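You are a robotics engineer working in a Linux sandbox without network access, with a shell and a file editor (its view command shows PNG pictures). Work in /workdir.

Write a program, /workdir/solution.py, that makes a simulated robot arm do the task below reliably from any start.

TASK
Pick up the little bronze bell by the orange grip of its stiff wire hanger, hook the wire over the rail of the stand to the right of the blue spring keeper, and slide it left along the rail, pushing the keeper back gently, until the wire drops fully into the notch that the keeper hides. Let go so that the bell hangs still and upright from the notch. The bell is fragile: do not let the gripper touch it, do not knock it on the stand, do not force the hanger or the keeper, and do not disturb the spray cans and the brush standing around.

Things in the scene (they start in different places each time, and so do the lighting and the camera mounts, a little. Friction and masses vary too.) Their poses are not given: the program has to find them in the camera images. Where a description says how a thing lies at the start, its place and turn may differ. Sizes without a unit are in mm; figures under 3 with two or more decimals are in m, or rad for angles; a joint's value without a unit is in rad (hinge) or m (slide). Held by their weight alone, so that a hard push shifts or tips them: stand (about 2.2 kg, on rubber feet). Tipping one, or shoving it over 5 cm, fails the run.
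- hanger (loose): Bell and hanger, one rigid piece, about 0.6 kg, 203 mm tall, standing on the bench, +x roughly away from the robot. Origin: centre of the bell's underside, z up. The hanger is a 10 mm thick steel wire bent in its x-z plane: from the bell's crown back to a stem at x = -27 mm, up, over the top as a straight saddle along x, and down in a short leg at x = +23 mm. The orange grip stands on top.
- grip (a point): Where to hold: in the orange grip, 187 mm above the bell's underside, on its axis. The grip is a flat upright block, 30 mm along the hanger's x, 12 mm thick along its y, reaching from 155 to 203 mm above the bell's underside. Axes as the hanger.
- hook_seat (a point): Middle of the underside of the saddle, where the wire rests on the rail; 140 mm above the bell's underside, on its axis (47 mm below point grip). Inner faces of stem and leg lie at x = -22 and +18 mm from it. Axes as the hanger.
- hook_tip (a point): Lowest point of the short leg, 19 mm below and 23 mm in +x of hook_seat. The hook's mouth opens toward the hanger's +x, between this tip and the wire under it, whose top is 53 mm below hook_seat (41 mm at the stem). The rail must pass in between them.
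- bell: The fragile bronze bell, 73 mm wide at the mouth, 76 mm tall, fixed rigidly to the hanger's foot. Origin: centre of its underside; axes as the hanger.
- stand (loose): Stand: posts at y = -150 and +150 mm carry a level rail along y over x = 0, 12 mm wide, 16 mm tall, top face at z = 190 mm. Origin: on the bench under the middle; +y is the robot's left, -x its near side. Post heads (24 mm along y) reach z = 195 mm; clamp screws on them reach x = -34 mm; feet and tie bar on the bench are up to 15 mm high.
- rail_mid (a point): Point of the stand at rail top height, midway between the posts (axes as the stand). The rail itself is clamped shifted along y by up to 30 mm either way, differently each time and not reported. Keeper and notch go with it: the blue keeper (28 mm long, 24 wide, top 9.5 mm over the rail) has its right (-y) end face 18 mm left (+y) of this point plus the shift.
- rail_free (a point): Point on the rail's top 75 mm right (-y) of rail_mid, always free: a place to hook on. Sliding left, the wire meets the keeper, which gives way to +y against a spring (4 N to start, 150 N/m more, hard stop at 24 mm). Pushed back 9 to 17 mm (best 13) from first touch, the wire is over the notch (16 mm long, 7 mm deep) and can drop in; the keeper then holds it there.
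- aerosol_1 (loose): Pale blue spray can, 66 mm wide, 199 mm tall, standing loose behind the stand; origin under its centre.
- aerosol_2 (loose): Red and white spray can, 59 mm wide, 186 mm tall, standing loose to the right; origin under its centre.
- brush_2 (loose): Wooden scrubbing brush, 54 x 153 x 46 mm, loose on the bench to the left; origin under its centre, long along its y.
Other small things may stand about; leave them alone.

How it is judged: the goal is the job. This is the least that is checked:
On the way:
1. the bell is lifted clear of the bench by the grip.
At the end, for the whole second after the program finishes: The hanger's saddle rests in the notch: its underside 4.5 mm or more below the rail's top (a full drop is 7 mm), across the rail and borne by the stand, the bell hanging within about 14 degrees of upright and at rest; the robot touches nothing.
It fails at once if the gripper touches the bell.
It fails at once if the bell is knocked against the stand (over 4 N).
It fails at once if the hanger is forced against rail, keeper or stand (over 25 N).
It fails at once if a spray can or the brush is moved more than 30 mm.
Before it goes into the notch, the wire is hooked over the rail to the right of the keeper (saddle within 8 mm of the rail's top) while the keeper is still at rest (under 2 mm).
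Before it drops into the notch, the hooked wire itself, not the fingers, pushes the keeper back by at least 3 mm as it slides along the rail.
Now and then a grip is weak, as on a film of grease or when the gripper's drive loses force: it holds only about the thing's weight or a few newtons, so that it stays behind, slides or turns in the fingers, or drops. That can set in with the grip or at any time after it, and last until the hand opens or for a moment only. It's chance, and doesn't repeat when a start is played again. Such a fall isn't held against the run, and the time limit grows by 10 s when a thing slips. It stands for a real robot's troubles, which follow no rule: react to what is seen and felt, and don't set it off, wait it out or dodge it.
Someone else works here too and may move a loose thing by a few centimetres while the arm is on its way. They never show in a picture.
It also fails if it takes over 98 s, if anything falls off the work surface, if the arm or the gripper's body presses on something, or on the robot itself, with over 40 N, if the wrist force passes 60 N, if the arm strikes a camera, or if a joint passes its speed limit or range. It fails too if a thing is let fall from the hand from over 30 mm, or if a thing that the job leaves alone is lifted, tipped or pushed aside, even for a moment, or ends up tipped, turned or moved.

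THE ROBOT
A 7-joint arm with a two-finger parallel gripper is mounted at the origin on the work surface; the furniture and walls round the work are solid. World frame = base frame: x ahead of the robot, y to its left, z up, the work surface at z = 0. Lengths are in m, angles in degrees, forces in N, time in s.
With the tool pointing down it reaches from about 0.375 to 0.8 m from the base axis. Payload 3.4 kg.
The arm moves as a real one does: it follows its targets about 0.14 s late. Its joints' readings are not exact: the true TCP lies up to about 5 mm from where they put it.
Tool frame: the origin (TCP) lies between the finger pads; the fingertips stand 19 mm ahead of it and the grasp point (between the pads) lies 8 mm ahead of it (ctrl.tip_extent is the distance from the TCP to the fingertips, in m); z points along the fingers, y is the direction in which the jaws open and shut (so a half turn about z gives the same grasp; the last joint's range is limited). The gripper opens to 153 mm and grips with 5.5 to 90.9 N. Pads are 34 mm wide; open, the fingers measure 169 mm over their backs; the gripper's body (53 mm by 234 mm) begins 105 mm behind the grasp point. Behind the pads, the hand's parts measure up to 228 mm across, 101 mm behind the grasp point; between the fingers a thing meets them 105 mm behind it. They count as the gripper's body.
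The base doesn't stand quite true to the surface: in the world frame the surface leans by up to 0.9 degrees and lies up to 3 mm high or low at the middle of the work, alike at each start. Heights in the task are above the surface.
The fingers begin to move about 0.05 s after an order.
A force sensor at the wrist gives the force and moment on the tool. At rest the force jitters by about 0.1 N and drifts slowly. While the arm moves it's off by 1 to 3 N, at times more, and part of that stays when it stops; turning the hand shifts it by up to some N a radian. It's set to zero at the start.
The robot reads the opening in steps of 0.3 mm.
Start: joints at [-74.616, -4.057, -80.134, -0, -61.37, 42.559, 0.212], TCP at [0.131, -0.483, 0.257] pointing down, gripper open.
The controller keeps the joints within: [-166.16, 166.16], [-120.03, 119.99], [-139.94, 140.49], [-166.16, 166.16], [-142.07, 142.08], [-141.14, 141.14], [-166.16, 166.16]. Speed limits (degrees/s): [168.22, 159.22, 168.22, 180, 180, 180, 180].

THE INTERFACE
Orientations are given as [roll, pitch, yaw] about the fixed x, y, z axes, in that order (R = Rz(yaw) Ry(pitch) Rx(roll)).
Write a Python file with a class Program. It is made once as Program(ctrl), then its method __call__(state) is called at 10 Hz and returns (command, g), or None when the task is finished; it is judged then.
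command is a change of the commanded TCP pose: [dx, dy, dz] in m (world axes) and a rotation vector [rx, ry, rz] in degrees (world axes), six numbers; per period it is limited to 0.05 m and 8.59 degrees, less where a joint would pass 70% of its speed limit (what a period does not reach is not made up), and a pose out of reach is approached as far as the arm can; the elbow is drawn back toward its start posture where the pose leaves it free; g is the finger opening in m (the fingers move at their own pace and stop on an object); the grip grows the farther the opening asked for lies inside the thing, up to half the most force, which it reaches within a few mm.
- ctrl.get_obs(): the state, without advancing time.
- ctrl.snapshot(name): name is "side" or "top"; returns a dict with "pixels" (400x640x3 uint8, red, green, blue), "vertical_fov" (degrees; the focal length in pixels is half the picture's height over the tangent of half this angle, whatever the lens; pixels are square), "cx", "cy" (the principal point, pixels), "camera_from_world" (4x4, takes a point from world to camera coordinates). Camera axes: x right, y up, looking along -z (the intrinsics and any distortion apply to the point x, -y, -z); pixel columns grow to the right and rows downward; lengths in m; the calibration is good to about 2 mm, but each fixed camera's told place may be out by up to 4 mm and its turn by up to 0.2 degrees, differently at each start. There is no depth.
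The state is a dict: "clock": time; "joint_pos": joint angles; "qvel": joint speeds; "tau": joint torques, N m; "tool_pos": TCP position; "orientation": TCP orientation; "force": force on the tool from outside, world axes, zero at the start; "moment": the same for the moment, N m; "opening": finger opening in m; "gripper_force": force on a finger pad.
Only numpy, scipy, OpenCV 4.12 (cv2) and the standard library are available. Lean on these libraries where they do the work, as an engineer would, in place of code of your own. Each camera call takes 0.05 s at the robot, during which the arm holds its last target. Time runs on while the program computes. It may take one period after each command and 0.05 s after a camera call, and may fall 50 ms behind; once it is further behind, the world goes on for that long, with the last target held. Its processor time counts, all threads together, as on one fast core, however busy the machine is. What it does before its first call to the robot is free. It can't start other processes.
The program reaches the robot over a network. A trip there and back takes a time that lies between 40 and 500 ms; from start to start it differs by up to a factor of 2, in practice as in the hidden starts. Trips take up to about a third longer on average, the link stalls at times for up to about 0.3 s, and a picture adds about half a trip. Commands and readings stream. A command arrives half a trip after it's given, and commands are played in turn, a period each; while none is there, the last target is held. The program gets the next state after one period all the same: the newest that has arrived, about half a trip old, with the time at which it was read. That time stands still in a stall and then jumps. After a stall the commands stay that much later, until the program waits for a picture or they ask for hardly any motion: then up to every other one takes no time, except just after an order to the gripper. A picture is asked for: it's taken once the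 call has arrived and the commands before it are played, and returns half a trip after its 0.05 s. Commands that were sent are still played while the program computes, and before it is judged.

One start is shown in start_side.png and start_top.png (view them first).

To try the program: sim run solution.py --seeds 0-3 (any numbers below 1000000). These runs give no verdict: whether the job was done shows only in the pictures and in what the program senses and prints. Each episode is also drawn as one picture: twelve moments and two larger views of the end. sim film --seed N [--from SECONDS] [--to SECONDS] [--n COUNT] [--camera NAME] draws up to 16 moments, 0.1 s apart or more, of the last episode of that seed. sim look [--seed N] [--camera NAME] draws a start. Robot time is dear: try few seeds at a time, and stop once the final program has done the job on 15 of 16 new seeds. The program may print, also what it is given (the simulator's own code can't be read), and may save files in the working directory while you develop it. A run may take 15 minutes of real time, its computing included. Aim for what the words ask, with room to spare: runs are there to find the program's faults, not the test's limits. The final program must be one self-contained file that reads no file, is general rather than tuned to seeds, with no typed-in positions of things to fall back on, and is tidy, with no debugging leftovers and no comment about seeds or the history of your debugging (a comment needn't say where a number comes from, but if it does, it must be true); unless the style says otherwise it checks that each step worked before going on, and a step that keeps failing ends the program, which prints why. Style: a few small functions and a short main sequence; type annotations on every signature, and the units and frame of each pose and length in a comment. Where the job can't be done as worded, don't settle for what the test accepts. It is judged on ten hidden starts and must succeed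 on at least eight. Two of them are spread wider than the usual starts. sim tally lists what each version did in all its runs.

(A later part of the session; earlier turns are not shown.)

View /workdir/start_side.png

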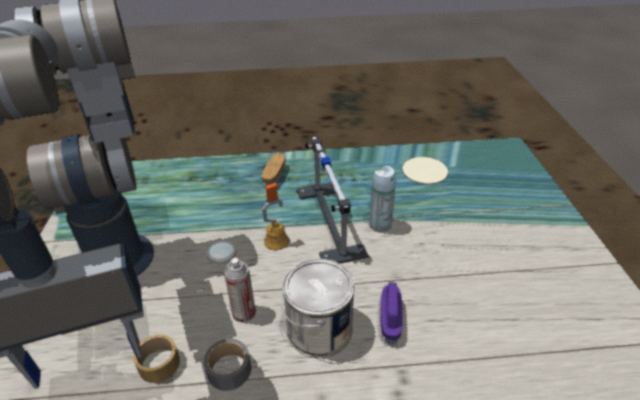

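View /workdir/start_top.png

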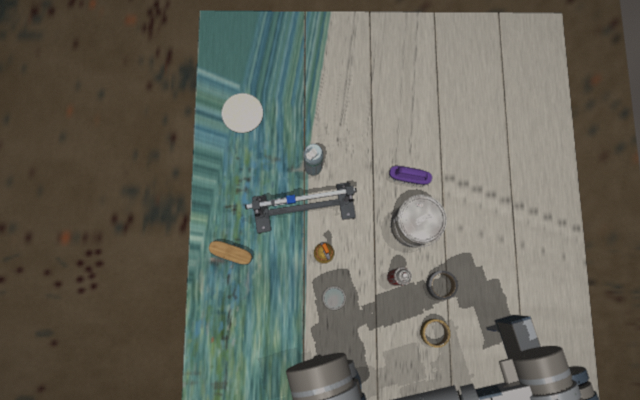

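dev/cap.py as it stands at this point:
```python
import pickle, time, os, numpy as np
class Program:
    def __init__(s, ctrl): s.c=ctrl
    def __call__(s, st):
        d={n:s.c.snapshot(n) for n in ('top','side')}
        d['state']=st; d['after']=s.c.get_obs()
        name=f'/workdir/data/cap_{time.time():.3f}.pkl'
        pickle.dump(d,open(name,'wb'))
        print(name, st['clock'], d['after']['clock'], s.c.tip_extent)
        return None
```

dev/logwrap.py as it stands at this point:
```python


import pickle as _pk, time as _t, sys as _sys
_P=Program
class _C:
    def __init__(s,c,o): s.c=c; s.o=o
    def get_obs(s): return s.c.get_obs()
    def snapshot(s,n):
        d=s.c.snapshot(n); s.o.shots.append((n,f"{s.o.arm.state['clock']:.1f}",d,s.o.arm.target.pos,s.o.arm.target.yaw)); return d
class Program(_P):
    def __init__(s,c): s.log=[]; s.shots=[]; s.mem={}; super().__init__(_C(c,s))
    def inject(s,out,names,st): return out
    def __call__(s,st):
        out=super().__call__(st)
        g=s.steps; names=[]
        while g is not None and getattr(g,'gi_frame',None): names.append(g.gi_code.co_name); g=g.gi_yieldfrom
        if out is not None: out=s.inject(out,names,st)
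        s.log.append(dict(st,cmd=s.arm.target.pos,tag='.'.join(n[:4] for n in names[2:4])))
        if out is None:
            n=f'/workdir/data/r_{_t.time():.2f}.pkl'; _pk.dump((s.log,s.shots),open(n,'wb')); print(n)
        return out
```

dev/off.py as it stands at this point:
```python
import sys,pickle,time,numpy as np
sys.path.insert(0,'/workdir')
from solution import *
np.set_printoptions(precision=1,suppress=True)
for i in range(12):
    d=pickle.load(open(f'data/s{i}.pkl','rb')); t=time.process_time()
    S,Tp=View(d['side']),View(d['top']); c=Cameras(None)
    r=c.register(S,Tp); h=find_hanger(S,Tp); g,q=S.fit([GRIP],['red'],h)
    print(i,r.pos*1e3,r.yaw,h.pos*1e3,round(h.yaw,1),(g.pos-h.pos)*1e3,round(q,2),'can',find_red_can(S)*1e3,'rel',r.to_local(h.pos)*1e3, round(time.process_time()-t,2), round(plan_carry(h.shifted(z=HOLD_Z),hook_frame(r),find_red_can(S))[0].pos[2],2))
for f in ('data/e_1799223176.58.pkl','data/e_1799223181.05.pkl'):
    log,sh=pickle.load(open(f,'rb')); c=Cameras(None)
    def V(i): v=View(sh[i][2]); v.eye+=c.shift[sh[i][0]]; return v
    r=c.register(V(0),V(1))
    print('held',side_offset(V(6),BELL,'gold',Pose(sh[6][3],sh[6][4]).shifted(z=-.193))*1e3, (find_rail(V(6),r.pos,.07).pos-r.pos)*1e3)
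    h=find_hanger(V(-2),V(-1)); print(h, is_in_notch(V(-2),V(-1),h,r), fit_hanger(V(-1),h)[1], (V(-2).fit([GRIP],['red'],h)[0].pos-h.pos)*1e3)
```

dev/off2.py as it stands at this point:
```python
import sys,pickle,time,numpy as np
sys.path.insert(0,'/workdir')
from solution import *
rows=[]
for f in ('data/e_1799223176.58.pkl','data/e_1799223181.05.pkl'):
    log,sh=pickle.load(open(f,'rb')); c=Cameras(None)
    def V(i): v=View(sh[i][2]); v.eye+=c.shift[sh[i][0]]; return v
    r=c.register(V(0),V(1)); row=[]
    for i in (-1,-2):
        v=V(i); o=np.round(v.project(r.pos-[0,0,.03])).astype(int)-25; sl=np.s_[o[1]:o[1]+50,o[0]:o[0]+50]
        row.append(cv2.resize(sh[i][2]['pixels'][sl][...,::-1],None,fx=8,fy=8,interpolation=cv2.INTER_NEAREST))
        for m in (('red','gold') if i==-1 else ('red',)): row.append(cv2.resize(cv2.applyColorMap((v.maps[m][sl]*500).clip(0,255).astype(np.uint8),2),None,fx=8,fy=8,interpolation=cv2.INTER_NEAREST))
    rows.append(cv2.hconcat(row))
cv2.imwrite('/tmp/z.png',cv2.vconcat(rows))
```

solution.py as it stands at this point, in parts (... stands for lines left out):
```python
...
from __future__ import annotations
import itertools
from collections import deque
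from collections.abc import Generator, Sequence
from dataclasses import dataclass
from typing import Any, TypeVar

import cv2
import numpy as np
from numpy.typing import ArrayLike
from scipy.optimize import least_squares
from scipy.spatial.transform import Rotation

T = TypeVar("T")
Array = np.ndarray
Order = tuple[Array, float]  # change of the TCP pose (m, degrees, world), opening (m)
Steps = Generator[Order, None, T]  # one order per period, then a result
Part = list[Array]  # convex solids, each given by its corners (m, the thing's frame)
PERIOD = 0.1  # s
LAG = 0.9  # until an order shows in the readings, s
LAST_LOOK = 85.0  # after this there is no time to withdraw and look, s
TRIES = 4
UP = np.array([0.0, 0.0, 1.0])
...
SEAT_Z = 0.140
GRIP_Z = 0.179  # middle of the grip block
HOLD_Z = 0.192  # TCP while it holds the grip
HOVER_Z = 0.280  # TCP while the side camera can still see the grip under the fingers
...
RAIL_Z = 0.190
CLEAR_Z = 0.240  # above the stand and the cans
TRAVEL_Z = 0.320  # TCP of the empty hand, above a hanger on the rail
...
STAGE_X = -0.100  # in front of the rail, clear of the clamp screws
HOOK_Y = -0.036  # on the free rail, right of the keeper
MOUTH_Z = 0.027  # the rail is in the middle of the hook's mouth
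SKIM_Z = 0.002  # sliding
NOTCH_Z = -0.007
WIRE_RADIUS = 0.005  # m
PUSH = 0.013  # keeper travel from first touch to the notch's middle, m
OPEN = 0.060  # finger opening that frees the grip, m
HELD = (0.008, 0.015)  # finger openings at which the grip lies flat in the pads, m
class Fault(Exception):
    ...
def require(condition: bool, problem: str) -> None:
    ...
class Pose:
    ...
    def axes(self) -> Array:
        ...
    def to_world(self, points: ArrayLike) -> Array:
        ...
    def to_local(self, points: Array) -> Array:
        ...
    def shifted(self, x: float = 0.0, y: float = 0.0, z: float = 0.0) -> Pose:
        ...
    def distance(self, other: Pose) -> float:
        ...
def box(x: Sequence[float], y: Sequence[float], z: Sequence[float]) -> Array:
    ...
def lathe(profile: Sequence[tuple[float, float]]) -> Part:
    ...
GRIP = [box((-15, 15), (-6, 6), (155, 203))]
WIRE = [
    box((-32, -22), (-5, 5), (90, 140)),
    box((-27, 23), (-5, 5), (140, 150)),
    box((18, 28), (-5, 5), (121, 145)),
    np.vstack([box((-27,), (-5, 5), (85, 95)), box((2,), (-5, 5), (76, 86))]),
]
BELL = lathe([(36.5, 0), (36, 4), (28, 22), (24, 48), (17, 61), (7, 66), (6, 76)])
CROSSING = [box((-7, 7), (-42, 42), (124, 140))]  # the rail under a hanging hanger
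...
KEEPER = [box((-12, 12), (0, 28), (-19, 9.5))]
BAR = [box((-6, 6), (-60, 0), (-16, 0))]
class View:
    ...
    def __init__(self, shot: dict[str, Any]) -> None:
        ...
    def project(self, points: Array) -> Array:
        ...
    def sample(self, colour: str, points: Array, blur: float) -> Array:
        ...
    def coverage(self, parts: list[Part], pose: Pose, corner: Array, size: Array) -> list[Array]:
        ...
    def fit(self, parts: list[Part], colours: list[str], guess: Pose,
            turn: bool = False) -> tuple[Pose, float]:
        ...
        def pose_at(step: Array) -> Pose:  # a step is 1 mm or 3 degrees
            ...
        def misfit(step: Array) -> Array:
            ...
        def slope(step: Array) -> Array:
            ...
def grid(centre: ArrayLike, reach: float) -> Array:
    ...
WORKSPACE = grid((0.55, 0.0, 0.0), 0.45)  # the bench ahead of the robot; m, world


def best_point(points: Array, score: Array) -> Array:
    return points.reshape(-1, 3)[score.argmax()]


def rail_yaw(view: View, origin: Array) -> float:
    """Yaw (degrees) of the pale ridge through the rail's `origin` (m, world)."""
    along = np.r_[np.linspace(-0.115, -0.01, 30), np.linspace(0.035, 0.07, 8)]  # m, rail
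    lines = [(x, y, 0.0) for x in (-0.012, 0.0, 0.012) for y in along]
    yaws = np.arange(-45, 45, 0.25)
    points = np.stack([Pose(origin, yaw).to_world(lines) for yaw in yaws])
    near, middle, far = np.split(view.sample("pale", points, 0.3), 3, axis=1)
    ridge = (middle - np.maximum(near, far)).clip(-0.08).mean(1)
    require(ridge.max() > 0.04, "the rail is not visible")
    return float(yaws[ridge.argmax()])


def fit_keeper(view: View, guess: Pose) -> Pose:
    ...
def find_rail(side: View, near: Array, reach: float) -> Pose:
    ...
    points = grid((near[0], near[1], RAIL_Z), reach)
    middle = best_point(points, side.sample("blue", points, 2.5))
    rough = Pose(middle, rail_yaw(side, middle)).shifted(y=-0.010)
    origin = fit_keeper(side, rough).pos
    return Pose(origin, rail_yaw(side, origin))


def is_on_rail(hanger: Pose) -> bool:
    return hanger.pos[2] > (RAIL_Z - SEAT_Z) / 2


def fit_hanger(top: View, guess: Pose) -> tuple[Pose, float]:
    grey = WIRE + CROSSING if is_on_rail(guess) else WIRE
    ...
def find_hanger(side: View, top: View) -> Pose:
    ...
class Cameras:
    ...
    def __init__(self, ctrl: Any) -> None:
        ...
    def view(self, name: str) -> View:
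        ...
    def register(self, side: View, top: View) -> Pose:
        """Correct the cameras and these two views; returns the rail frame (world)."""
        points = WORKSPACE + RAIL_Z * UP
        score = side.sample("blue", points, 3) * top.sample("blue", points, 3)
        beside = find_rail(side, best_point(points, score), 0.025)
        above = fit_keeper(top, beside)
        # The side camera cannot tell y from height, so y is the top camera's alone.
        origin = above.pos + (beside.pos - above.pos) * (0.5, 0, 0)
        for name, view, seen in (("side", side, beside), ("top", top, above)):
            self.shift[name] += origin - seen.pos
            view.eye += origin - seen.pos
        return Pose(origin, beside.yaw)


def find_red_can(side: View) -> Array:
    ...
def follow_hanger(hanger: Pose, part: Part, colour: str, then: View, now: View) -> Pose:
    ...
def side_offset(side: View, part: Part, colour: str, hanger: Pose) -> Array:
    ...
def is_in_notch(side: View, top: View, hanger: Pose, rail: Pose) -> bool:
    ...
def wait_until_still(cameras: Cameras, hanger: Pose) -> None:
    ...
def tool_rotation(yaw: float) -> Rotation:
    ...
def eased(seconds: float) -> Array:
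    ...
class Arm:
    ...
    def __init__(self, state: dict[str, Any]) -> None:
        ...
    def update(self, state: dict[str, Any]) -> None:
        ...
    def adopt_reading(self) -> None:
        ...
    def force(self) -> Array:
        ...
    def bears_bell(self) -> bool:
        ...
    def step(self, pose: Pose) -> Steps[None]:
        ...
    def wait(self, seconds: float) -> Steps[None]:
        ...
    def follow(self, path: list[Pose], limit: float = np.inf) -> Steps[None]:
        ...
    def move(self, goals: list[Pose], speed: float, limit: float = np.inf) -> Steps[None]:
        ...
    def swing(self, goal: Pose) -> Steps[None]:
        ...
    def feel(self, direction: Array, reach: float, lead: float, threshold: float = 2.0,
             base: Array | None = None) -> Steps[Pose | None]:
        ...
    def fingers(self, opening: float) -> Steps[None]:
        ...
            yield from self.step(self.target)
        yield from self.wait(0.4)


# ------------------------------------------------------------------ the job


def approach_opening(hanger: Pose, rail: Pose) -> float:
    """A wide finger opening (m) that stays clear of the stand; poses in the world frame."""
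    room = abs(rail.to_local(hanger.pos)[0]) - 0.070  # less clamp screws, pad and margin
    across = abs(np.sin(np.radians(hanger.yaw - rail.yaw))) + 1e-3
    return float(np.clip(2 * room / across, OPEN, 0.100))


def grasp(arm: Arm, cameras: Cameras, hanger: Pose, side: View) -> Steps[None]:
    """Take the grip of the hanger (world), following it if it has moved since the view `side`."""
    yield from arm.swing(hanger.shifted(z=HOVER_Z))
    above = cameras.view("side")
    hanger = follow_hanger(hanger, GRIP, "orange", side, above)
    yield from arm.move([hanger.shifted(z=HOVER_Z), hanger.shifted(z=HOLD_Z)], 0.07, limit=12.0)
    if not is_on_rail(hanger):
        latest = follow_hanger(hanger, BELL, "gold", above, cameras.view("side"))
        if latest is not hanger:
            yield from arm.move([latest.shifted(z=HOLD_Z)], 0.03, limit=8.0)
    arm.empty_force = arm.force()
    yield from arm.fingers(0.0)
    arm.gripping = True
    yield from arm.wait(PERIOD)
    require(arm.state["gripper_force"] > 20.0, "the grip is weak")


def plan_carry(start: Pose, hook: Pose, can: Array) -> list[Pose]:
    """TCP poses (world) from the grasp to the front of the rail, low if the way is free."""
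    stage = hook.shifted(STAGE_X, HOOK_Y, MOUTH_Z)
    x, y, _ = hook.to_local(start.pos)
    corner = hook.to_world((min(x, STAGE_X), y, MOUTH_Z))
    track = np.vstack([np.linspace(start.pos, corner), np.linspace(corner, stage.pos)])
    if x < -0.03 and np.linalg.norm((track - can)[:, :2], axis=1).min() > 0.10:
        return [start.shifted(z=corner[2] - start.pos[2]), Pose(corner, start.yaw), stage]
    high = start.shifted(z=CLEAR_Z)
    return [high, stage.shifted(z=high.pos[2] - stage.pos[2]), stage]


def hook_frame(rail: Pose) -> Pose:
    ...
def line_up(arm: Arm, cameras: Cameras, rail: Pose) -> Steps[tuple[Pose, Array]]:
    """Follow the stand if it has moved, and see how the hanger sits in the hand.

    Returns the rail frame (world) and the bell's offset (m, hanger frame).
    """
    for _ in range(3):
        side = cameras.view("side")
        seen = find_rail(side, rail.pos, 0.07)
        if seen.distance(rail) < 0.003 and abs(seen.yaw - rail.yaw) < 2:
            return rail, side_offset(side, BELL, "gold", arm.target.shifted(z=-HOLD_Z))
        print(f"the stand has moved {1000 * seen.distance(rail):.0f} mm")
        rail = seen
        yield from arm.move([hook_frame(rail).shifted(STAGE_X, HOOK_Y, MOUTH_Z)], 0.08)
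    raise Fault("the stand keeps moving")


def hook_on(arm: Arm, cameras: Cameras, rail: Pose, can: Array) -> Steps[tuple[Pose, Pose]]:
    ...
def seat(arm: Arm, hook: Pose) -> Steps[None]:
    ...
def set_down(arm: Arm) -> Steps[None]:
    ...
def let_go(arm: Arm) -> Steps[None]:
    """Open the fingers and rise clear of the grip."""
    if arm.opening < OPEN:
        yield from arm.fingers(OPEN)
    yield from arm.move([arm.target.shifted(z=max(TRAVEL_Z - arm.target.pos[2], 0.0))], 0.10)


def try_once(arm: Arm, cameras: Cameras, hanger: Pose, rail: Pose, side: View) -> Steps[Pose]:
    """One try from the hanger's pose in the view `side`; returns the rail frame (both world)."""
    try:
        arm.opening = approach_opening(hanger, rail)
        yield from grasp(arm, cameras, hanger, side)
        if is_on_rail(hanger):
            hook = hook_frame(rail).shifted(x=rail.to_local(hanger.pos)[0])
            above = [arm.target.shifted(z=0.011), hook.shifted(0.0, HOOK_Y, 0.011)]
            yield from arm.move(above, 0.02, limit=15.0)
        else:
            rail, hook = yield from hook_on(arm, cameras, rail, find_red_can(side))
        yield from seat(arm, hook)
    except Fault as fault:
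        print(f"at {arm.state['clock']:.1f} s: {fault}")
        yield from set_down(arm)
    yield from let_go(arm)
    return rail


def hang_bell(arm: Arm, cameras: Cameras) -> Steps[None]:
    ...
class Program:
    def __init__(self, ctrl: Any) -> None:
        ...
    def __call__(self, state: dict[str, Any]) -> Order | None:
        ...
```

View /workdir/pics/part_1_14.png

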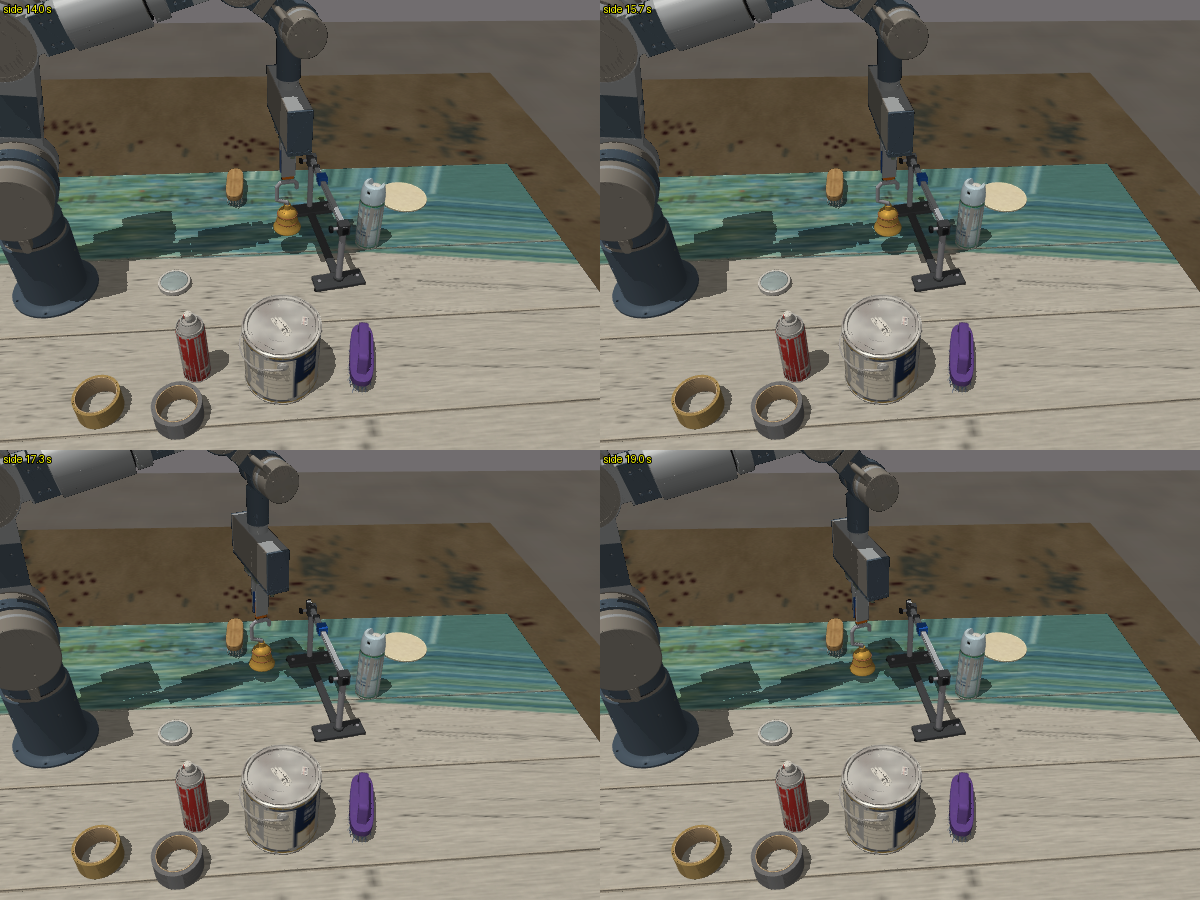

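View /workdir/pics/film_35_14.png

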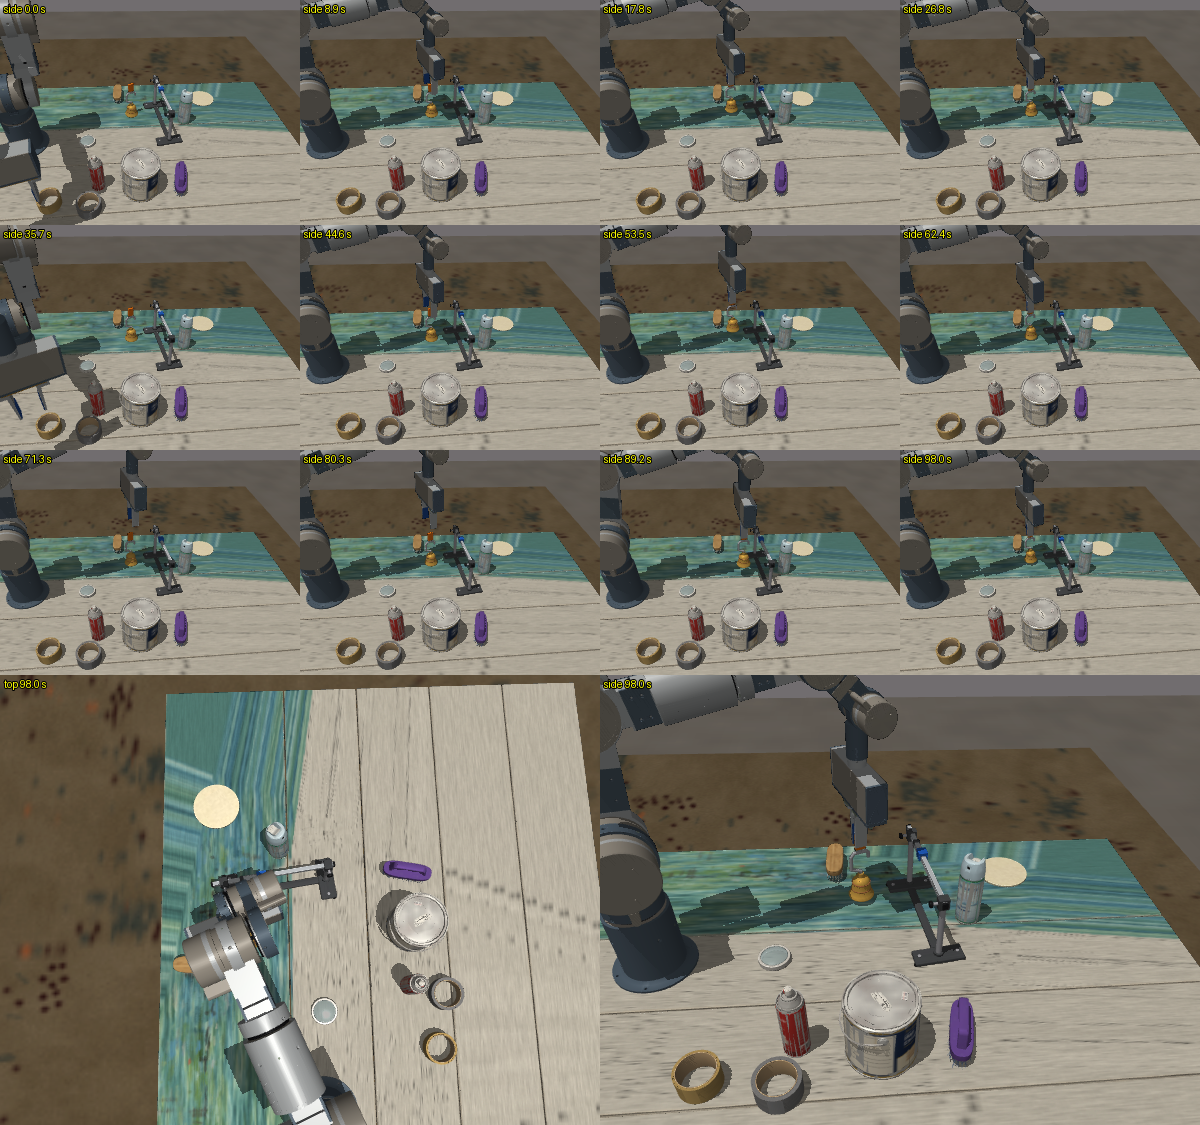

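```bash
cd /workdir; python3 - <<'E'
s=open('solution.py').read()
def rep(a,b):
    global s
    assert s.count(a)==1,a
    s=s.replace(a,b)
a=s.index('def rail_yaw('); b=s.index('def is_on_rail')
s=s[:a]+'''def ridges(view: View, origin: Array, yaws: Array, flank: float) -> Array:
    """How much a line through `origin` (m, world) outshines its flanks, `flank` (m) to each side.

    One value per yaw (degrees) and point along the line; negative for a dark line.
    """
    along = np.r_[np.linspace(-0.115, -0.01, 30), np.linspace(0.035, 0.07, 8)]  # m, rail
    lines = [(x, y, 0.0) for x in (-flank, 0.0, flank) for y in along]
    points = np.stack([Pose(origin, yaw).to_world(lines) for yaw in yaws])
    near, middle, far = np.split(view.sample("pale", points, 0.3), 3, axis=1)
    return middle - np.median([near, middle, far], axis=0)


def rail_yaw(side: View, top: View, origin: Array) -> float:
    """Yaw (degrees) of the pale rail through `origin` (m, world) and the dark tie bar under it."""
    yaws = np.arange(-45, 45, 0.25)
    score = (ridges(side, origin, yaws, 0.012) + ridges(top, origin, yaws, 0.012)
             - ridges(top, origin - (RAIL_Z - 0.012) * UP, yaws, 0.018)).mean(1)
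    require(score.max() > 0.05, "the rail is not visible")
    return float(yaws[score.argmax()])


def fit_keeper(view: View, guess: Pose) -> Pose:
    """The middle of the keeper's right face at the rail's top (world)."""
    keeper, match = view.fit([BAR, KEEPER], ["blue"], guess)
    require(match > 0.5, "the keeper is not visible")
    return keeper


def find_keeper(view: View, near: Pose, reach: float) -> Pose:
    """As fit_keeper, searching within `reach` (m) of `near` (world), whose yaw is kept."""
    points = grid(near.pos, reach)
    middle = best_point(points, view.sample("blue", points, 2.5))
    return fit_keeper(view, Pose(middle, near.yaw).shifted(y=-0.012))


'''+s[b:]
rep('''        beside = find_rail(side, best_point(points, score), 0.025)
        above = fit_keeper(top, beside)
        # The side camera cannot tell y from height, so y is the top camera's alone.
        origin = above.pos + (beside.pos - above.pos) * (0.5, 0, 0)
        for name, view, seen in (("side", side, beside), ("top", top, above)):
            self.shift[name] += origin - seen.pos
            view.eye += origin - seen.pos
        return Pose(origin, beside.yaw)
''','''        rail = Pose(best_point(points, score), 0.0)
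        for _ in range(2):  # the keeper's outline depends on the yaw
            beside, above = (find_keeper(view, rail, 0.03).pos for view in (side, top))
            # The side camera cannot tell y from height, so y is the top camera's alone.
            origin = above + (beside - above) * (0.5, 0, 0)
            for name, view, seen in (("side", side, beside), ("top", top, above)):
                self.shift[name] += origin - seen
                view.eye += origin - seen
            rail = Pose(origin, rail_yaw(side, top, origin))
        return rail
''')
rep('''        seen = find_rail(side, rail.pos, 0.07)
        if seen.distance(rail) < 0.003 and abs(seen.yaw - rail.yaw) < 2:''','''        seen = find_keeper(side, rail, 0.07)
        if seen.distance(rail) < 0.004:''')
open('solution.py','w').write(s)
s=open('dev/logwrap.py').read()
s=s.replace("if out is None:\n","if out is None or (st['clock']>96.5 and not s.mem.get('saved')):\n            s.mem['saved']=1\n")
open('dev/logwrap.py','w').write(s)
E
sim run dev/cap.py --seeds 14-45 > /tmp/cap.txt; python3 - <<'E'
import re,os
t=open('/tmp/cap.txt').read()
for n,f in re.findall(r'seed (\d+): ran.*?(/workdir/data/cap_\S+)',t,re.S): os.rename(f,f'/workdir/data/s{n}.pkl')
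E
cat > dev/off.py <<'E'
import sys,pickle,time,os,numpy as np
sys.path.insert(0,'/workdir')
from solution import *
np.set_printoptions(precision=0,suppress=True)
ims=[]
for i in range(46):
    if not os.path.exists(f'data/s{i}.pkl'): continue
    d=pickle.load(open(f'data/s{i}.pkl','rb')); t=time.process_time()
    S,Tp=View(d['side']),View(d['top']); c=Cameras(None)
    try: r=c.register(S,Tp); h=find_hanger(S,Tp)
    except Fault as e: print(i,'FAULT',e); continue
    g,q=S.fit([GRIP],['orange'],h); can=find_red_can(S); Y=np.arange(-45,45,.25)
    parts=[ridges(S,r.pos,Y,.012).mean(1),ridges(Tp,r.pos,Y,.012).mean(1),-ridges(Tp,r.pos-.178*UP,Y,.018).mean(1)]
    print(i,r.pos[:2]*1e3,r.yaw,[f'{Y[p.argmax()]}:{p.max():.2f}' for p in parts],h.pos*1e3,round(h.yaw),(g.pos-h.pos)[:2]*1e3,'q',round(q,2),round(fit_hanger(Tp,h)[1],2),round(S.fit([BAR,KEEPER],['blue'],r)[1],2),'can',can[:2]*1e3,'rel',r.to_local(h.pos)[:2]*1e3, round(plan_carry(h.shifted(z=HOLD_Z),hook_frame(r),can)[0].pos[2],2))
    if i>=14:
        im=d['top']['pixels'][...,::-1].copy(); P=lambda p:tuple(Tp.project(p).round().astype(int))
        cv2.line(im,P(r.to_world((0,0,0))),P(r.to_world((0,-.2,0))),(0,0,255)); cv2.line(im,P(h.to_world((0,0,.2))),P(h.to_world((.06,0,.2))),(0,255,0)); cv2.circle(im,P(can),4,(0,255,255))
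        ims.append(im[120:330,180:420])
cv2.imwrite('/tmp/z.png',cv2.vconcat([cv2.hconcat(ims[i:i+8]) for i in range(0,len(ims)//8*8,8)]))
E
python3 dev/off.py
```

View /tmp/z.png

```text
0 [685. 141.] -11.0 ['-10.75:0.34', '-11.5:0.24', '-10.75:0.21'] [448. 174.   0.] 39 [2. 0.] q 0.92 0.96 0.84 can [ 340. -264.] rel [-239.  -13.] 0.27
1 [658. 152.] 10.25 ['10.0:0.20', '10.5:0.16', '10.5:0.02'] [563. 163.   0.] 7 [ 0. -2.] q 0.89 0.95 0.86 can [ 373. -279.] rel [-92.  27.] 0.27
2 [617. 191.] -8.75 ['-9.5:0.35', '-9.75:0.21', '-7.25:0.13'] [ 561. -130.    0.] -34 [1. 1.] q 0.91 0.95 0.84 can [ 391. -288.] rel [  -6. -326.] 0.43
3 [665. 109.] 1.75 ['1.25:0.21', '2.25:0.19', '2.0:0.23'] [473.  15.   0.] 25 [0. 1.] q 0.81 0.95 0.84 can [ 388. -252.] rel [-194.  -88.] 0.27
4 [691. 112.] -10.5 ['-9.5:0.32', '-9.75:0.11', '-12.5:0.20'] [390. 202.   0.] 35 [-0. -0.] q 0.82 0.94 0.81 can [ 403. -204.] rel [-312.   34.] 0.27
5 [627. 186.] -5.0 ['-5.0:0.42', '-5.25:0.19', '-4.5:0.07'] [537. -55.   0.] -17 [-0. -2.] q 0.82 0.92 0.79 can [ 412. -195.] rel [ -69. -248.] 0.27
6 [622. 132.] -3.25 ['-2.75:0.34', '-2.5:0.10', '-3.75:0.12'] [474. -27.   0.] 15 [ 0. -0.] q 0.82 0.94 0.85 can [ 394. -216.] rel [-139. -168.] 0.27
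7 [636. 139.] -5.75 ['-6.25:0.35', '-6.5:0.16', '-4.75:0.15'] [466.  23.   0.] 35 [0. 1.] q 0.79 0.95 0.8 can [ 340. -279.] rel [-158. -132.] 0.27
8 [546.  92.] 7.25 ['6.75:0.35', '7.5:0.15', '7.75:0.29'] [478.   5.   0.] -19 [ 1. -2.] q 0.86 0.93 0.82 can [ 340. -258.] rel [-79. -78.] 0.27
9 [655. 205.] 6.0 ['6.75:0.26', '5.5:0.22', '0.0:0.06'] [477. 111.   0.] -29 [-1.  0.] q 0.86 0.91 0.81 can [ 406. -222.] rel [-187.  -74.] 0.27
10 [669.  53.] -7.75 ['-8.5:0.30', '-8.25:0.18', '-7.25:0.14'] [518. 141.   0.] -9 [-1. -2.] q 0.88 0.94 0.88 can [ 358. -261.] rel [-161.   67.] 0.27
11 [683.  62.] -6.25 ['-5.25:0.26', '-5.5:0.13', '-10.25:0.15'] [554. -31.   0.] -18 [ 0. -1.] q 0.87 0.93 0.91 can [ 364. -285.] rel [-118. -106.] 0.27
14 [674. 154.] 7.75 ['7.75:0.22', '8.0:0.20', '7.5:0.18'] [516. 208.   0.] 20 [1. 1.] q 0.87 0.94 0.89 can [ 361. -285.] rel [-150.   75.] 0.27
15 [566.  38.] -11.5 ['-10.25:0.30', '-9.75:0.07', '-13.0:0.21'] [478. -21.   0.] -30 [-0.  0.] q 0.79 0.91 0.88 can [ 415. -270.] rel [-75. -75.] 0.27
16 [674. 127.] -3.5 ['-3.25:0.26', '-3.0:0.16', '-3.75:0.19'] [403. 175.   0.] -20 [ 2. -2.] q 0.86 0.93 0.86 can [ 385. -213.] rel [-273.   31.] 0.27
17 [677.  70.] -3.5 ['-3.0:0.29', '-3.25:0.22', '-4.25:0.11'] [522.  -7.   0.] -3 [ 0. -1.] q 0.9 0.92 0.86 can [ 382. -270.] rel [-150.  -87.] 0.27
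18 [664. 135.] -10.5 ['-10.25:0.27', '-9.25:0.20', '-12.25:0.10'] [550.  43.   0.] 13 [-1. -1.] q 0.85 0.94 0.86 can [ 424. -216.] rel [ -95. -111.] 0.27
19 [659. 157.] -10.0 ['-10.25:0.38', '-10.25:0.23', '-9.5:0.09'] [458. 208.   0.] -6 [-1. -2.] q 0.94 0.91 0.83 can [ 373. -270.] rel [-207.   14.] 0.27
20 [642. 143.] 0.0 ['0.25:0.25', '2.0:0.11', '-0.5:0.13'] [482. -37.   0.] 13 [-0.  6.] q 0.94 0.95 0.93 can [ 334. -249.] rel [-160. -180.] 0.27
21 [695. 153.] -9.25 ['-8.75:0.30', '-9.5:0.18', '-10.0:0.07'] [471.  81.   0.] 35 [3. 2.] q 0.8 0.91 0.83 can [ 403. -255.] rel [-209. -107.] 0.27
22 [690.  92.] 4.25 ['2.5:0.24', '3.75:0.17', '5.5:0.08'] [458. 191.   0.] -15 [-2. -1.] q 0.84 0.94 0.82 can [ 412. -243.] rel [-224.  116.] 0.27
23 [651. 228.] -8.75 ['-8.75:0.39', '-9.0:0.21', '-7.75:0.04'] [ 494. -116.    0.] 18 [2. 1.] q 0.85 0.94 0.81 can [ 391. -306.] rel [-104. -363.] 0.27
24 [687. 112.] -0.25 ['0.5:0.28', '0.0:0.06', '-1.5:0.17'] [507. 175.   0.] -3 [ 2. -5.] q 0.77 0.92 0.81 can [ 346. -270.] rel [-181.   63.] 0.27
25 [670.  49.] -3.25 ['-3.25:0.27', '-3.25:0.16', '-7.5:0.09'] [440. 168.   0.] -14 [ 2. -2.] q 0.91 0.93 0.85 can [ 400. -294.] rel [-237.  105.] 0.27
26 [650. 148.] 5.0 ['5.0:0.31', '5.0:0.24', '4.0:0.14'] [454.  64.   0.] 2 [2. 2.] q 0.95 0.93 0.83 can [ 364. -267.] rel [-202.  -67.] 0.27
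27 [676. 217.] -3.75 ['-3.75:0.32', '-4.25:0.19', '10.75:0.02'] [435.  16.   0.] -23 [-1.  4.] q 0.84 0.94 0.89 can [ 391. -204.] rel [-227. -216.] 0.27
28 [656.  53.] -10.75 ['-10.5:0.40', '-10.25:0.15', '-11.0:0.21'] [503. 113.   0.] -11 [ 1. -1.] q 0.85 0.92 0.82 can [ 388. -201.] rel [-162.   31.] 0.27
29 [665. 101.] -4.75 ['-5.5:0.32', '-4.5:0.18', '-4.5:0.14'] [543.  36.   0.] -21 [-0. -0.] q 0.85 0.93 0.86 can [ 349. -240.] rel [-116.  -75.] 0.27
30 [568.  61.] 1.0 ['2.0:0.23', '0.75:0.11', '-1.75:0.12'] [445. -16.   0.] -18 [1. 1.] q 0.89 0.93 0.92 can [ 355. -240.] rel [-124.  -75.] 0.27
31 [693. 165.] -1.5 ['-0.5:0.30', '-1.5:0.35', '16.75:0.06'] [ 450. -153.    0.] 26 [2. 2.] q 0.82 0.93 0.86 can [ 394. -237.] rel [-234. -324.] 0.27
32 [620. 254.] -4.25 ['-4.0:0.36', '-4.25:0.14', '-4.75:0.02'] [438. 109.   0.] 18 [-2. -0.] q 0.87 0.93 0.78 can [ 379. -228.] rel [-171. -158.] 0.27
33 [699.  67.] -6.0 ['-5.25:0.27', '-5.75:0.09', '-8.75:0.23'] [423.  18.   0.] -38 [1. 2.] q 0.84 0.95 0.89 can [ 361. -255.] rel [-269.  -77.] 0.27
34 [619.  25.] 2.75 ['3.5:0.35', '3.0:0.13', '-0.25:0.09'] [522.  -9.   0.] 2 [ 0. -1.] q 0.87 0.91 0.87 can [ 331. -240.] rel [-99. -30.] 0.27
35 [643.  98.] 10.0 ['9.5:0.33', '9.75:0.21', '11.5:0.04'] [421. -72.   0.] -13 [1. 3.] q 0.83 0.91 0.82 can [ 340. -255.] rel [-248. -129.] 0.27
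36 [712.  70.] -2.25 ['-1.25:0.30', '-1.75:0.18', '-5.25:0.15'] [523. -16.   0.] -15 [ 1. -1.] q 0.84 0.92 0.86 can [ 412. -246.] rel [-185.  -93.] 0.27
37 [710.  90.] 3.75 ['4.25:0.36', '4.25:0.14', '0.25:0.21'] [537.  45.   0.] -37 [ 1. -2.] q 0.78 0.94 0.84 can [ 406. -207.] rel [-175.  -33.] 0.27
38 [653.  62.] 2.75 ['2.75:0.25', '3.5:0.14', '1.0:0.25'] [512.  99.   0.] 16 [ 0. -2.] q 0.77 0.9 0.86 can [ 391. -234.] rel [-139.   44.] 0.27
39 [630. 117.] -4.25 ['-4.75:0.36', '-3.75:0.23', '-5.0:0.20'] [ 474. -128.    0.] 11 [0. 3.] q 0.81 0.92 0.81 can [ 376. -291.] rel [-137. -255.] 0.27
40 [672.  80.] -10.25 ['-9.5:0.36', '-10.5:0.18', '-11.0:0.31'] [461. -13.   0.] -8 [-1. -2.] q 0.84 0.93 0.8 can [ 343. -279.] rel [-191. -129.] 0.27
41 [556. 229.] 6.75 ['7.75:0.32', '6.75:0.26', '3.0:0.11'] [408. 116.   0.] 21 [1. 3.] q 0.92 0.92 0.87 can [ 358. -213.] rel [-160.  -95.] 0.27
42 [711. 117.] 3.25 ['3.75:0.28', '3.5:0.15', '0.75:0.13'] [594.  44.   0.] -30 [-0. -2.] q 0.86 0.89 0.85 can [ 364. -264.] rel [-122.  -66.] 0.27
43 [634.  24.] 7.25 ['6.75:0.31', '8.0:0.17', '5.5:0.17'] [455. -20.   0.] -21 [-0. -2.] q 0.84 0.96 0.84 can [ 349. -258.] rel [-183.  -21.] 0.27
44 [646.  72.] 9.75 ['10.5:0.19', '10.75:0.13', '7.75:0.17'] [521.  21.   0.] 8 [ 0. -1.] q 0.91 0.95 0.86 can [ 385. -198.] rel [-132.  -28.] 0.27
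45 [627. 110.] 6.75 ['7.25:0.30', '7.25:0.23', '2.25:0.08'] [469.  92.   0.] -8 [-1. -0.] q 0.91 0.93 0.85 can [ 373. -213.] rel [-159.    1.] 0.27
```

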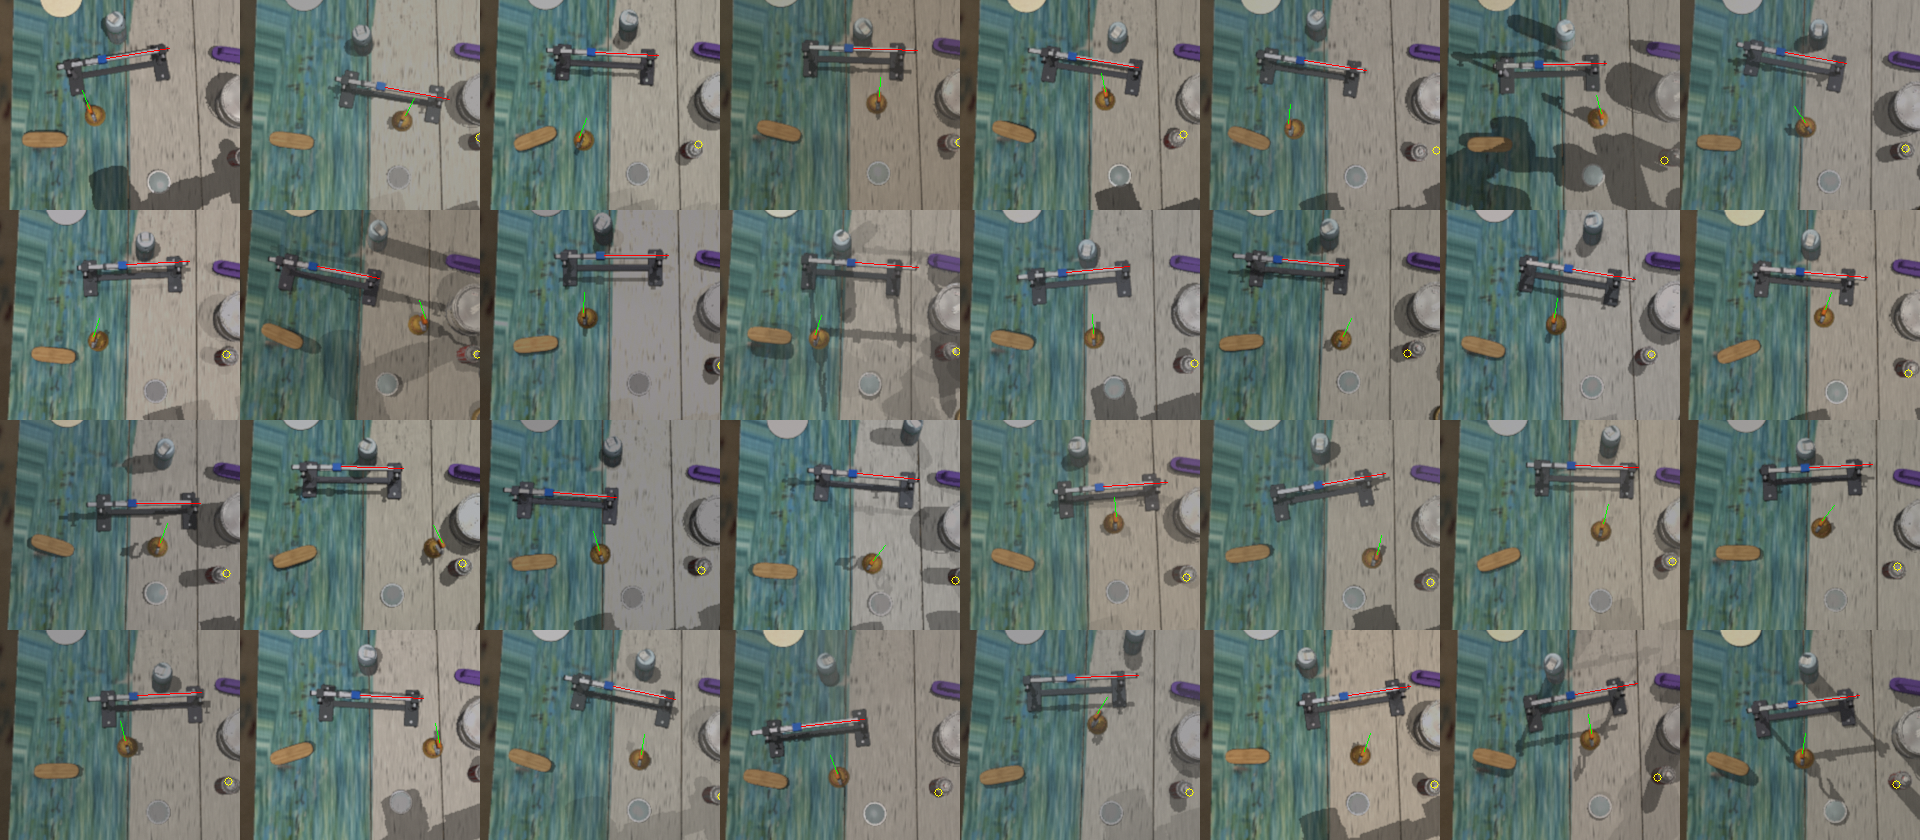

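```bash
cd /workdir; python3 - <<'E'
s=open('solution.py').read()
def rep(a,b):
    global s
    assert s.count(a)==1,a
    s=s.replace(a,b)
a=s.index('def ridges('); b=s.index('def fit_keeper')
s=s[:a]+'''def rail_yaw(views: list[View], origin: Array) -> float:
    """Yaw (degrees) of the line through `origin` (m, world) that most outshines its flanks."""
    along = np.r_[np.linspace(-0.115, -0.01, 30), np.linspace(0.035, 0.07, 8)]  # m, rail
    lines = [(x, y, 0.0) for x in (-0.012, 0.0, 0.012) for y in along]
    yaws = np.arange(-45, 45, 0.25)
    points = np.stack([Pose(origin, yaw).to_world(lines) for yaw in yaws])
    score = np.zeros(len(yaws))
    for view in views:
        near, middle, far = np.split(view.sample("pale", points, 0.3), 3, axis=1)
        score += (middle - np.maximum(near, far)).clip(0).mean(1)
    require(score.max() > 0.05, "the rail is not visible")
    return float(yaws[score.argmax()])


'''+s[b:]
rep('rail_yaw(side, top, origin)','rail_yaw([side, top], origin)')
a=s.index('def approach_opening('); b=s.index('def grasp(')
s=s[:a]+'''def approach_opening(hanger: Pose, rail: Pose, can: Array) -> float:
    """The widest useful finger opening (m) that clears the stand and the can (all world)."""
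    bar = [(0.0, y, 0.0) for y in np.linspace(-0.23, 0.19, 22)]  # m, rail
    screws = [(-0.028, y, 0.0) for y in (-0.20, -0.17, -0.14, 0.10, 0.13, 0.16)]  # at any shift
    stand = rail.to_world(bar + screws)
    for opening in (0.084, 0.072):
        fingers = hanger.to_world([(0.0, side * (opening / 2 + 0.004), 0.0) for side in (-1, 1)])
        if gap(fingers, stand) > 0.038 and gap(fingers, can) > 0.060:
            return opening
    return OPEN


'''+s[b:]
rep('''def approach_opening(''','''def gap(these: Array, those: Array) -> float:
    """Least level distance (m) between two sets of points (m, world)."""
    return cdist(np.atleast_2d(these)[:, :2], np.atleast_2d(those)[:, :2]).min()


def approach_opening(''')
rep('np.linalg.norm((track - can)[:, :2], axis=1).min() > 0.10','gap(track, can) > 0.095')
rep('from scipy.spatial.transform','from scipy.spatial.distance import cdist\nfrom scipy.spatial.transform')
rep('''    try:
        arm.opening = approach_opening(hanger, rail)''','''    can = find_red_can(side)
    try:
        arm.opening = approach_opening(hanger, rail, can)''')
rep('hook_on(arm, cameras, rail, find_red_can(side))','hook_on(arm, cameras, rail, can)')
rep('''    if arm.opening < OPEN:
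        yield from arm.fingers(OPEN)
''','''    if arm.opening < HELD[0]:
        yield from arm.fingers(OPEN)
''')
open('solution.py','w').write(s)
s=open('dev/off.py').read()
import re
s=s.replace("""    parts=[ridges(S,r.pos,Y,.012).mean(1),ridges(Tp,r.pos,Y,.012).mean(1),-ridges(Tp,r.pos-.178*UP,Y,.018).mean(1)]\n""","").replace("[f'{Y[p.argmax()]}:{p.max():.2f}' for p in parts]","approach_opening(h,r,can)")
open('dev/off.py','w').write(s)
E
python3 dev/off.py | awk '{print $1,$4,$5,$6,$NF}' | paste - - - -
cat > dev/inj.py <<'E'
_L=Program
class Program(_L):
    def inject(s,out,names,st):
        tag='.'.join(n[:4] for n in names[2:4]); m=s.mem
        if tag!=m.get('tag'): m['tag']=tag; m['n']=0; m[tag]=m.get(tag,0)+1
        m['n']+=1
        if (tag,m[tag],m['n'])==WHEN: m['left']=LEN; print('INJECT',st['clock'])
        if m.get('left',0)>0:
            m['left']-=1
            if out[1]>0.001: m['left']=0
            else: return out[0],G
        return out
E
mk(){ (cat solution.py dev/logwrap.py; echo "WHEN=$2;LEN=$3;G=$4"; cat dev/inj.py) > dev/inj_$1.py; }
mk A "('hook.move',1,27)" 4 0.02; mk B "('seat.feel',2,10)" 2 0.014; mk C "('seat.move',1,1)" 4 0.02; mk D "('seat.feel',2,25)" 999 0.0113
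(sim run dev/inj_A.py --seeds 14; sim run dev/inj_B.py --seeds 20; sim run dev/inj_C.py --seeds 31; sim run dev/inj_D.py --seeds 23)
```

```text
0 -11.0 0.084 [448. 0.27	1 10.25 0.084 [562. 0.27	2 -9.25 0.084 [ 0.43	3 1.75 0.084 [473. 0.27
4 -9.5 0.084 [390. 0.27	5 -5.0 0.06 [537. 0.27	6 -2.75 0.084 [474. 0.27	7 -6.25 0.084 [466. 0.27
8 6.75 0.084 [478. 0.27	9 6.25 0.084 [477. 0.27	10 -8.5 0.084 [518. 0.27	11 -5.25 0.084 [554. 0.27
14 7.75 0.084 [516. 0.27	15 -10.25 0.084 [478. 0.27	16 -3.25 0.084 [403. 0.27	17 -3.0 0.084 [522. 0.27
18 -9.75 0.084 [550. 0.27	19 -10.25 0.084 [458. 0.27	20 0.0 0.084 [482. 0.27	21 -9.0 0.084 [471. 0.27
22 3.25 0.084 [458. 0.27	23 -8.75 0.084 [ 0.27	24 0.0 0.084 [507. 0.27	25 -3.25 0.084 [440. 0.27
26 5.0 0.084 [454. 0.27	27 -4.0 0.084 [435. 0.27	28 -10.5 0.084 [502. 0.27	29 -5.25 0.084 [544. 0.27
30 2.0 0.084 [445. 0.27	31 -1.0 0.084 [ 0.27	32 -4.0 0.084 [438. 0.27	33 -5.5 0.084 [423. 0.27
34 3.25 0.084 [522. 0.27	35 9.75 0.084 [421. 0.27	36 -1.5 0.084 [524. 0.27	37 4.25 0.084 [537. 0.27
38 3.5 0.084 [512. 0.27	39 -4.0 0.084 [ 0.27	40 -10.0 0.084 [461. 0.27	41 7.5 0.084 [408. 0.27
42 3.75 0.084 [594. 0.27	43 7.25 0.084 [455. 0.27	44 10.5 0.084 [521. 0.27	45 7.25 0.084 [469. 0.27
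seed 14: ran (75.7 s, 0.72 s of it while the program computed)
  peaks (forces smoothed over 0.04 s; joint_speed as a share of its limit): {'wrist_N': 10.29, 'joint_speed': 0.26}
  printed:
    INJECT 13.0417
    at 15.6 s: the hanger slipped in the fingers
    the bell is held 0.1 mm ahead and 2.7 mm high
    felt the rail at z = 1.1 mm, the keeper at y = -9.0 mm and a drop of 5.7 mm
    seen hanging at (2.0, 6.2, -6.4) mm on the rail, the keeper 11.6 mm back
    done: the bell hangs still in the notch
    /workdir/data/r_1799224407.91.pkl
seed 14 drawn, picture: /workdir/pics/film_68_14.png
1 run
seed 20: ran (87.06 s, 0.69 s of it while the program computed)
  peaks (forces smoothed over 0.04 s; joint_speed as a share of its limit): {'wrist_N': 9.88, 'joint_speed': 0.29}; upsets: ['hanger was moved 26 mm at 3.3 s']
  printed:
    the hanger has moved 26 mm
    the bell is held 2.5 mm ahead and -2.1 mm high
    INJECT 27.1083
    at 30.1 s: the keeper does not push back
    seen hanging at (1.1, -16.1, 2.1) mm on the rail, the keeper 0.3 mm back
    felt the rail at z = 0.8 mm, the keeper at y = 0.1 mm and a drop of 6.0 mm
    seen hanging at (1.6, 5.4, -4.7) mm on the rail, the keeper 12.4 mm back
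    done: the bell hangs still in the notch
    /workdir/data/r_1799224479.27.pkl
seed 20 drawn, picture: /workdir/pics/film_69_20.png
1 run
seed 31: ran (75.06 s, 0.73 s of it while the program computed)
  peaks (forces smoothed over 0.04 s; joint_speed as a share of its limit): {'wrist_N': 28.31, 'joint_speed': 0.22}; upsets: ['hanger was moved 18 mm at 6.0 s']
  printed:
    the hanger has moved 18 mm
    the bell is held 2.5 mm ahead and 1.8 mm high
    INJECT 19.675
    at 20.2 s: the hanger slipped in the fingers
    seen hanging at (0.8, -35.3, 0.2) mm on the rail, the keeper 0.0 mm back
    felt the rail at z = 0.3 mm, the keeper at y = -6.5 mm and a drop of 5.9 mm
    seen hanging at (1.3, 7.5, -8.1) mm on the rail, the keeper 13.2 mm back
    done: the bell hangs still in the notch
    /workdir/data/r_1799224547.30.pkl
seed 31 drawn, picture: /workdir/pics/film_70_31.png
1 run
seed 23: ran (52.39 s, 0.45 s of it while the program computed)
  peaks (forces smoothed over 0.04 s; joint_speed as a share of its limit): {'wrist_N': 9.87, 'joint_speed': 0.26}; upsets: ['hanger was moved 27 mm at 2.9 s']
  printed:
    the hanger has moved 23 mm
    the bell is held 6.5 mm ahead and 2.9 mm high
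    INJECT 29.0833
    felt the rail at z = -2.7 mm, the keeper at y = -2.4 mm and a drop of 5.6 mm
    seen hanging at (1.9, 5.7, -5.6) mm on the rail, the keeper 13.3 mm back
    done: the bell hangs still in the notch
    /workdir/data/r_1799224597.80.pkl
seed 23 drawn, picture: /workdir/pics/film_71_23.png
1 run
```

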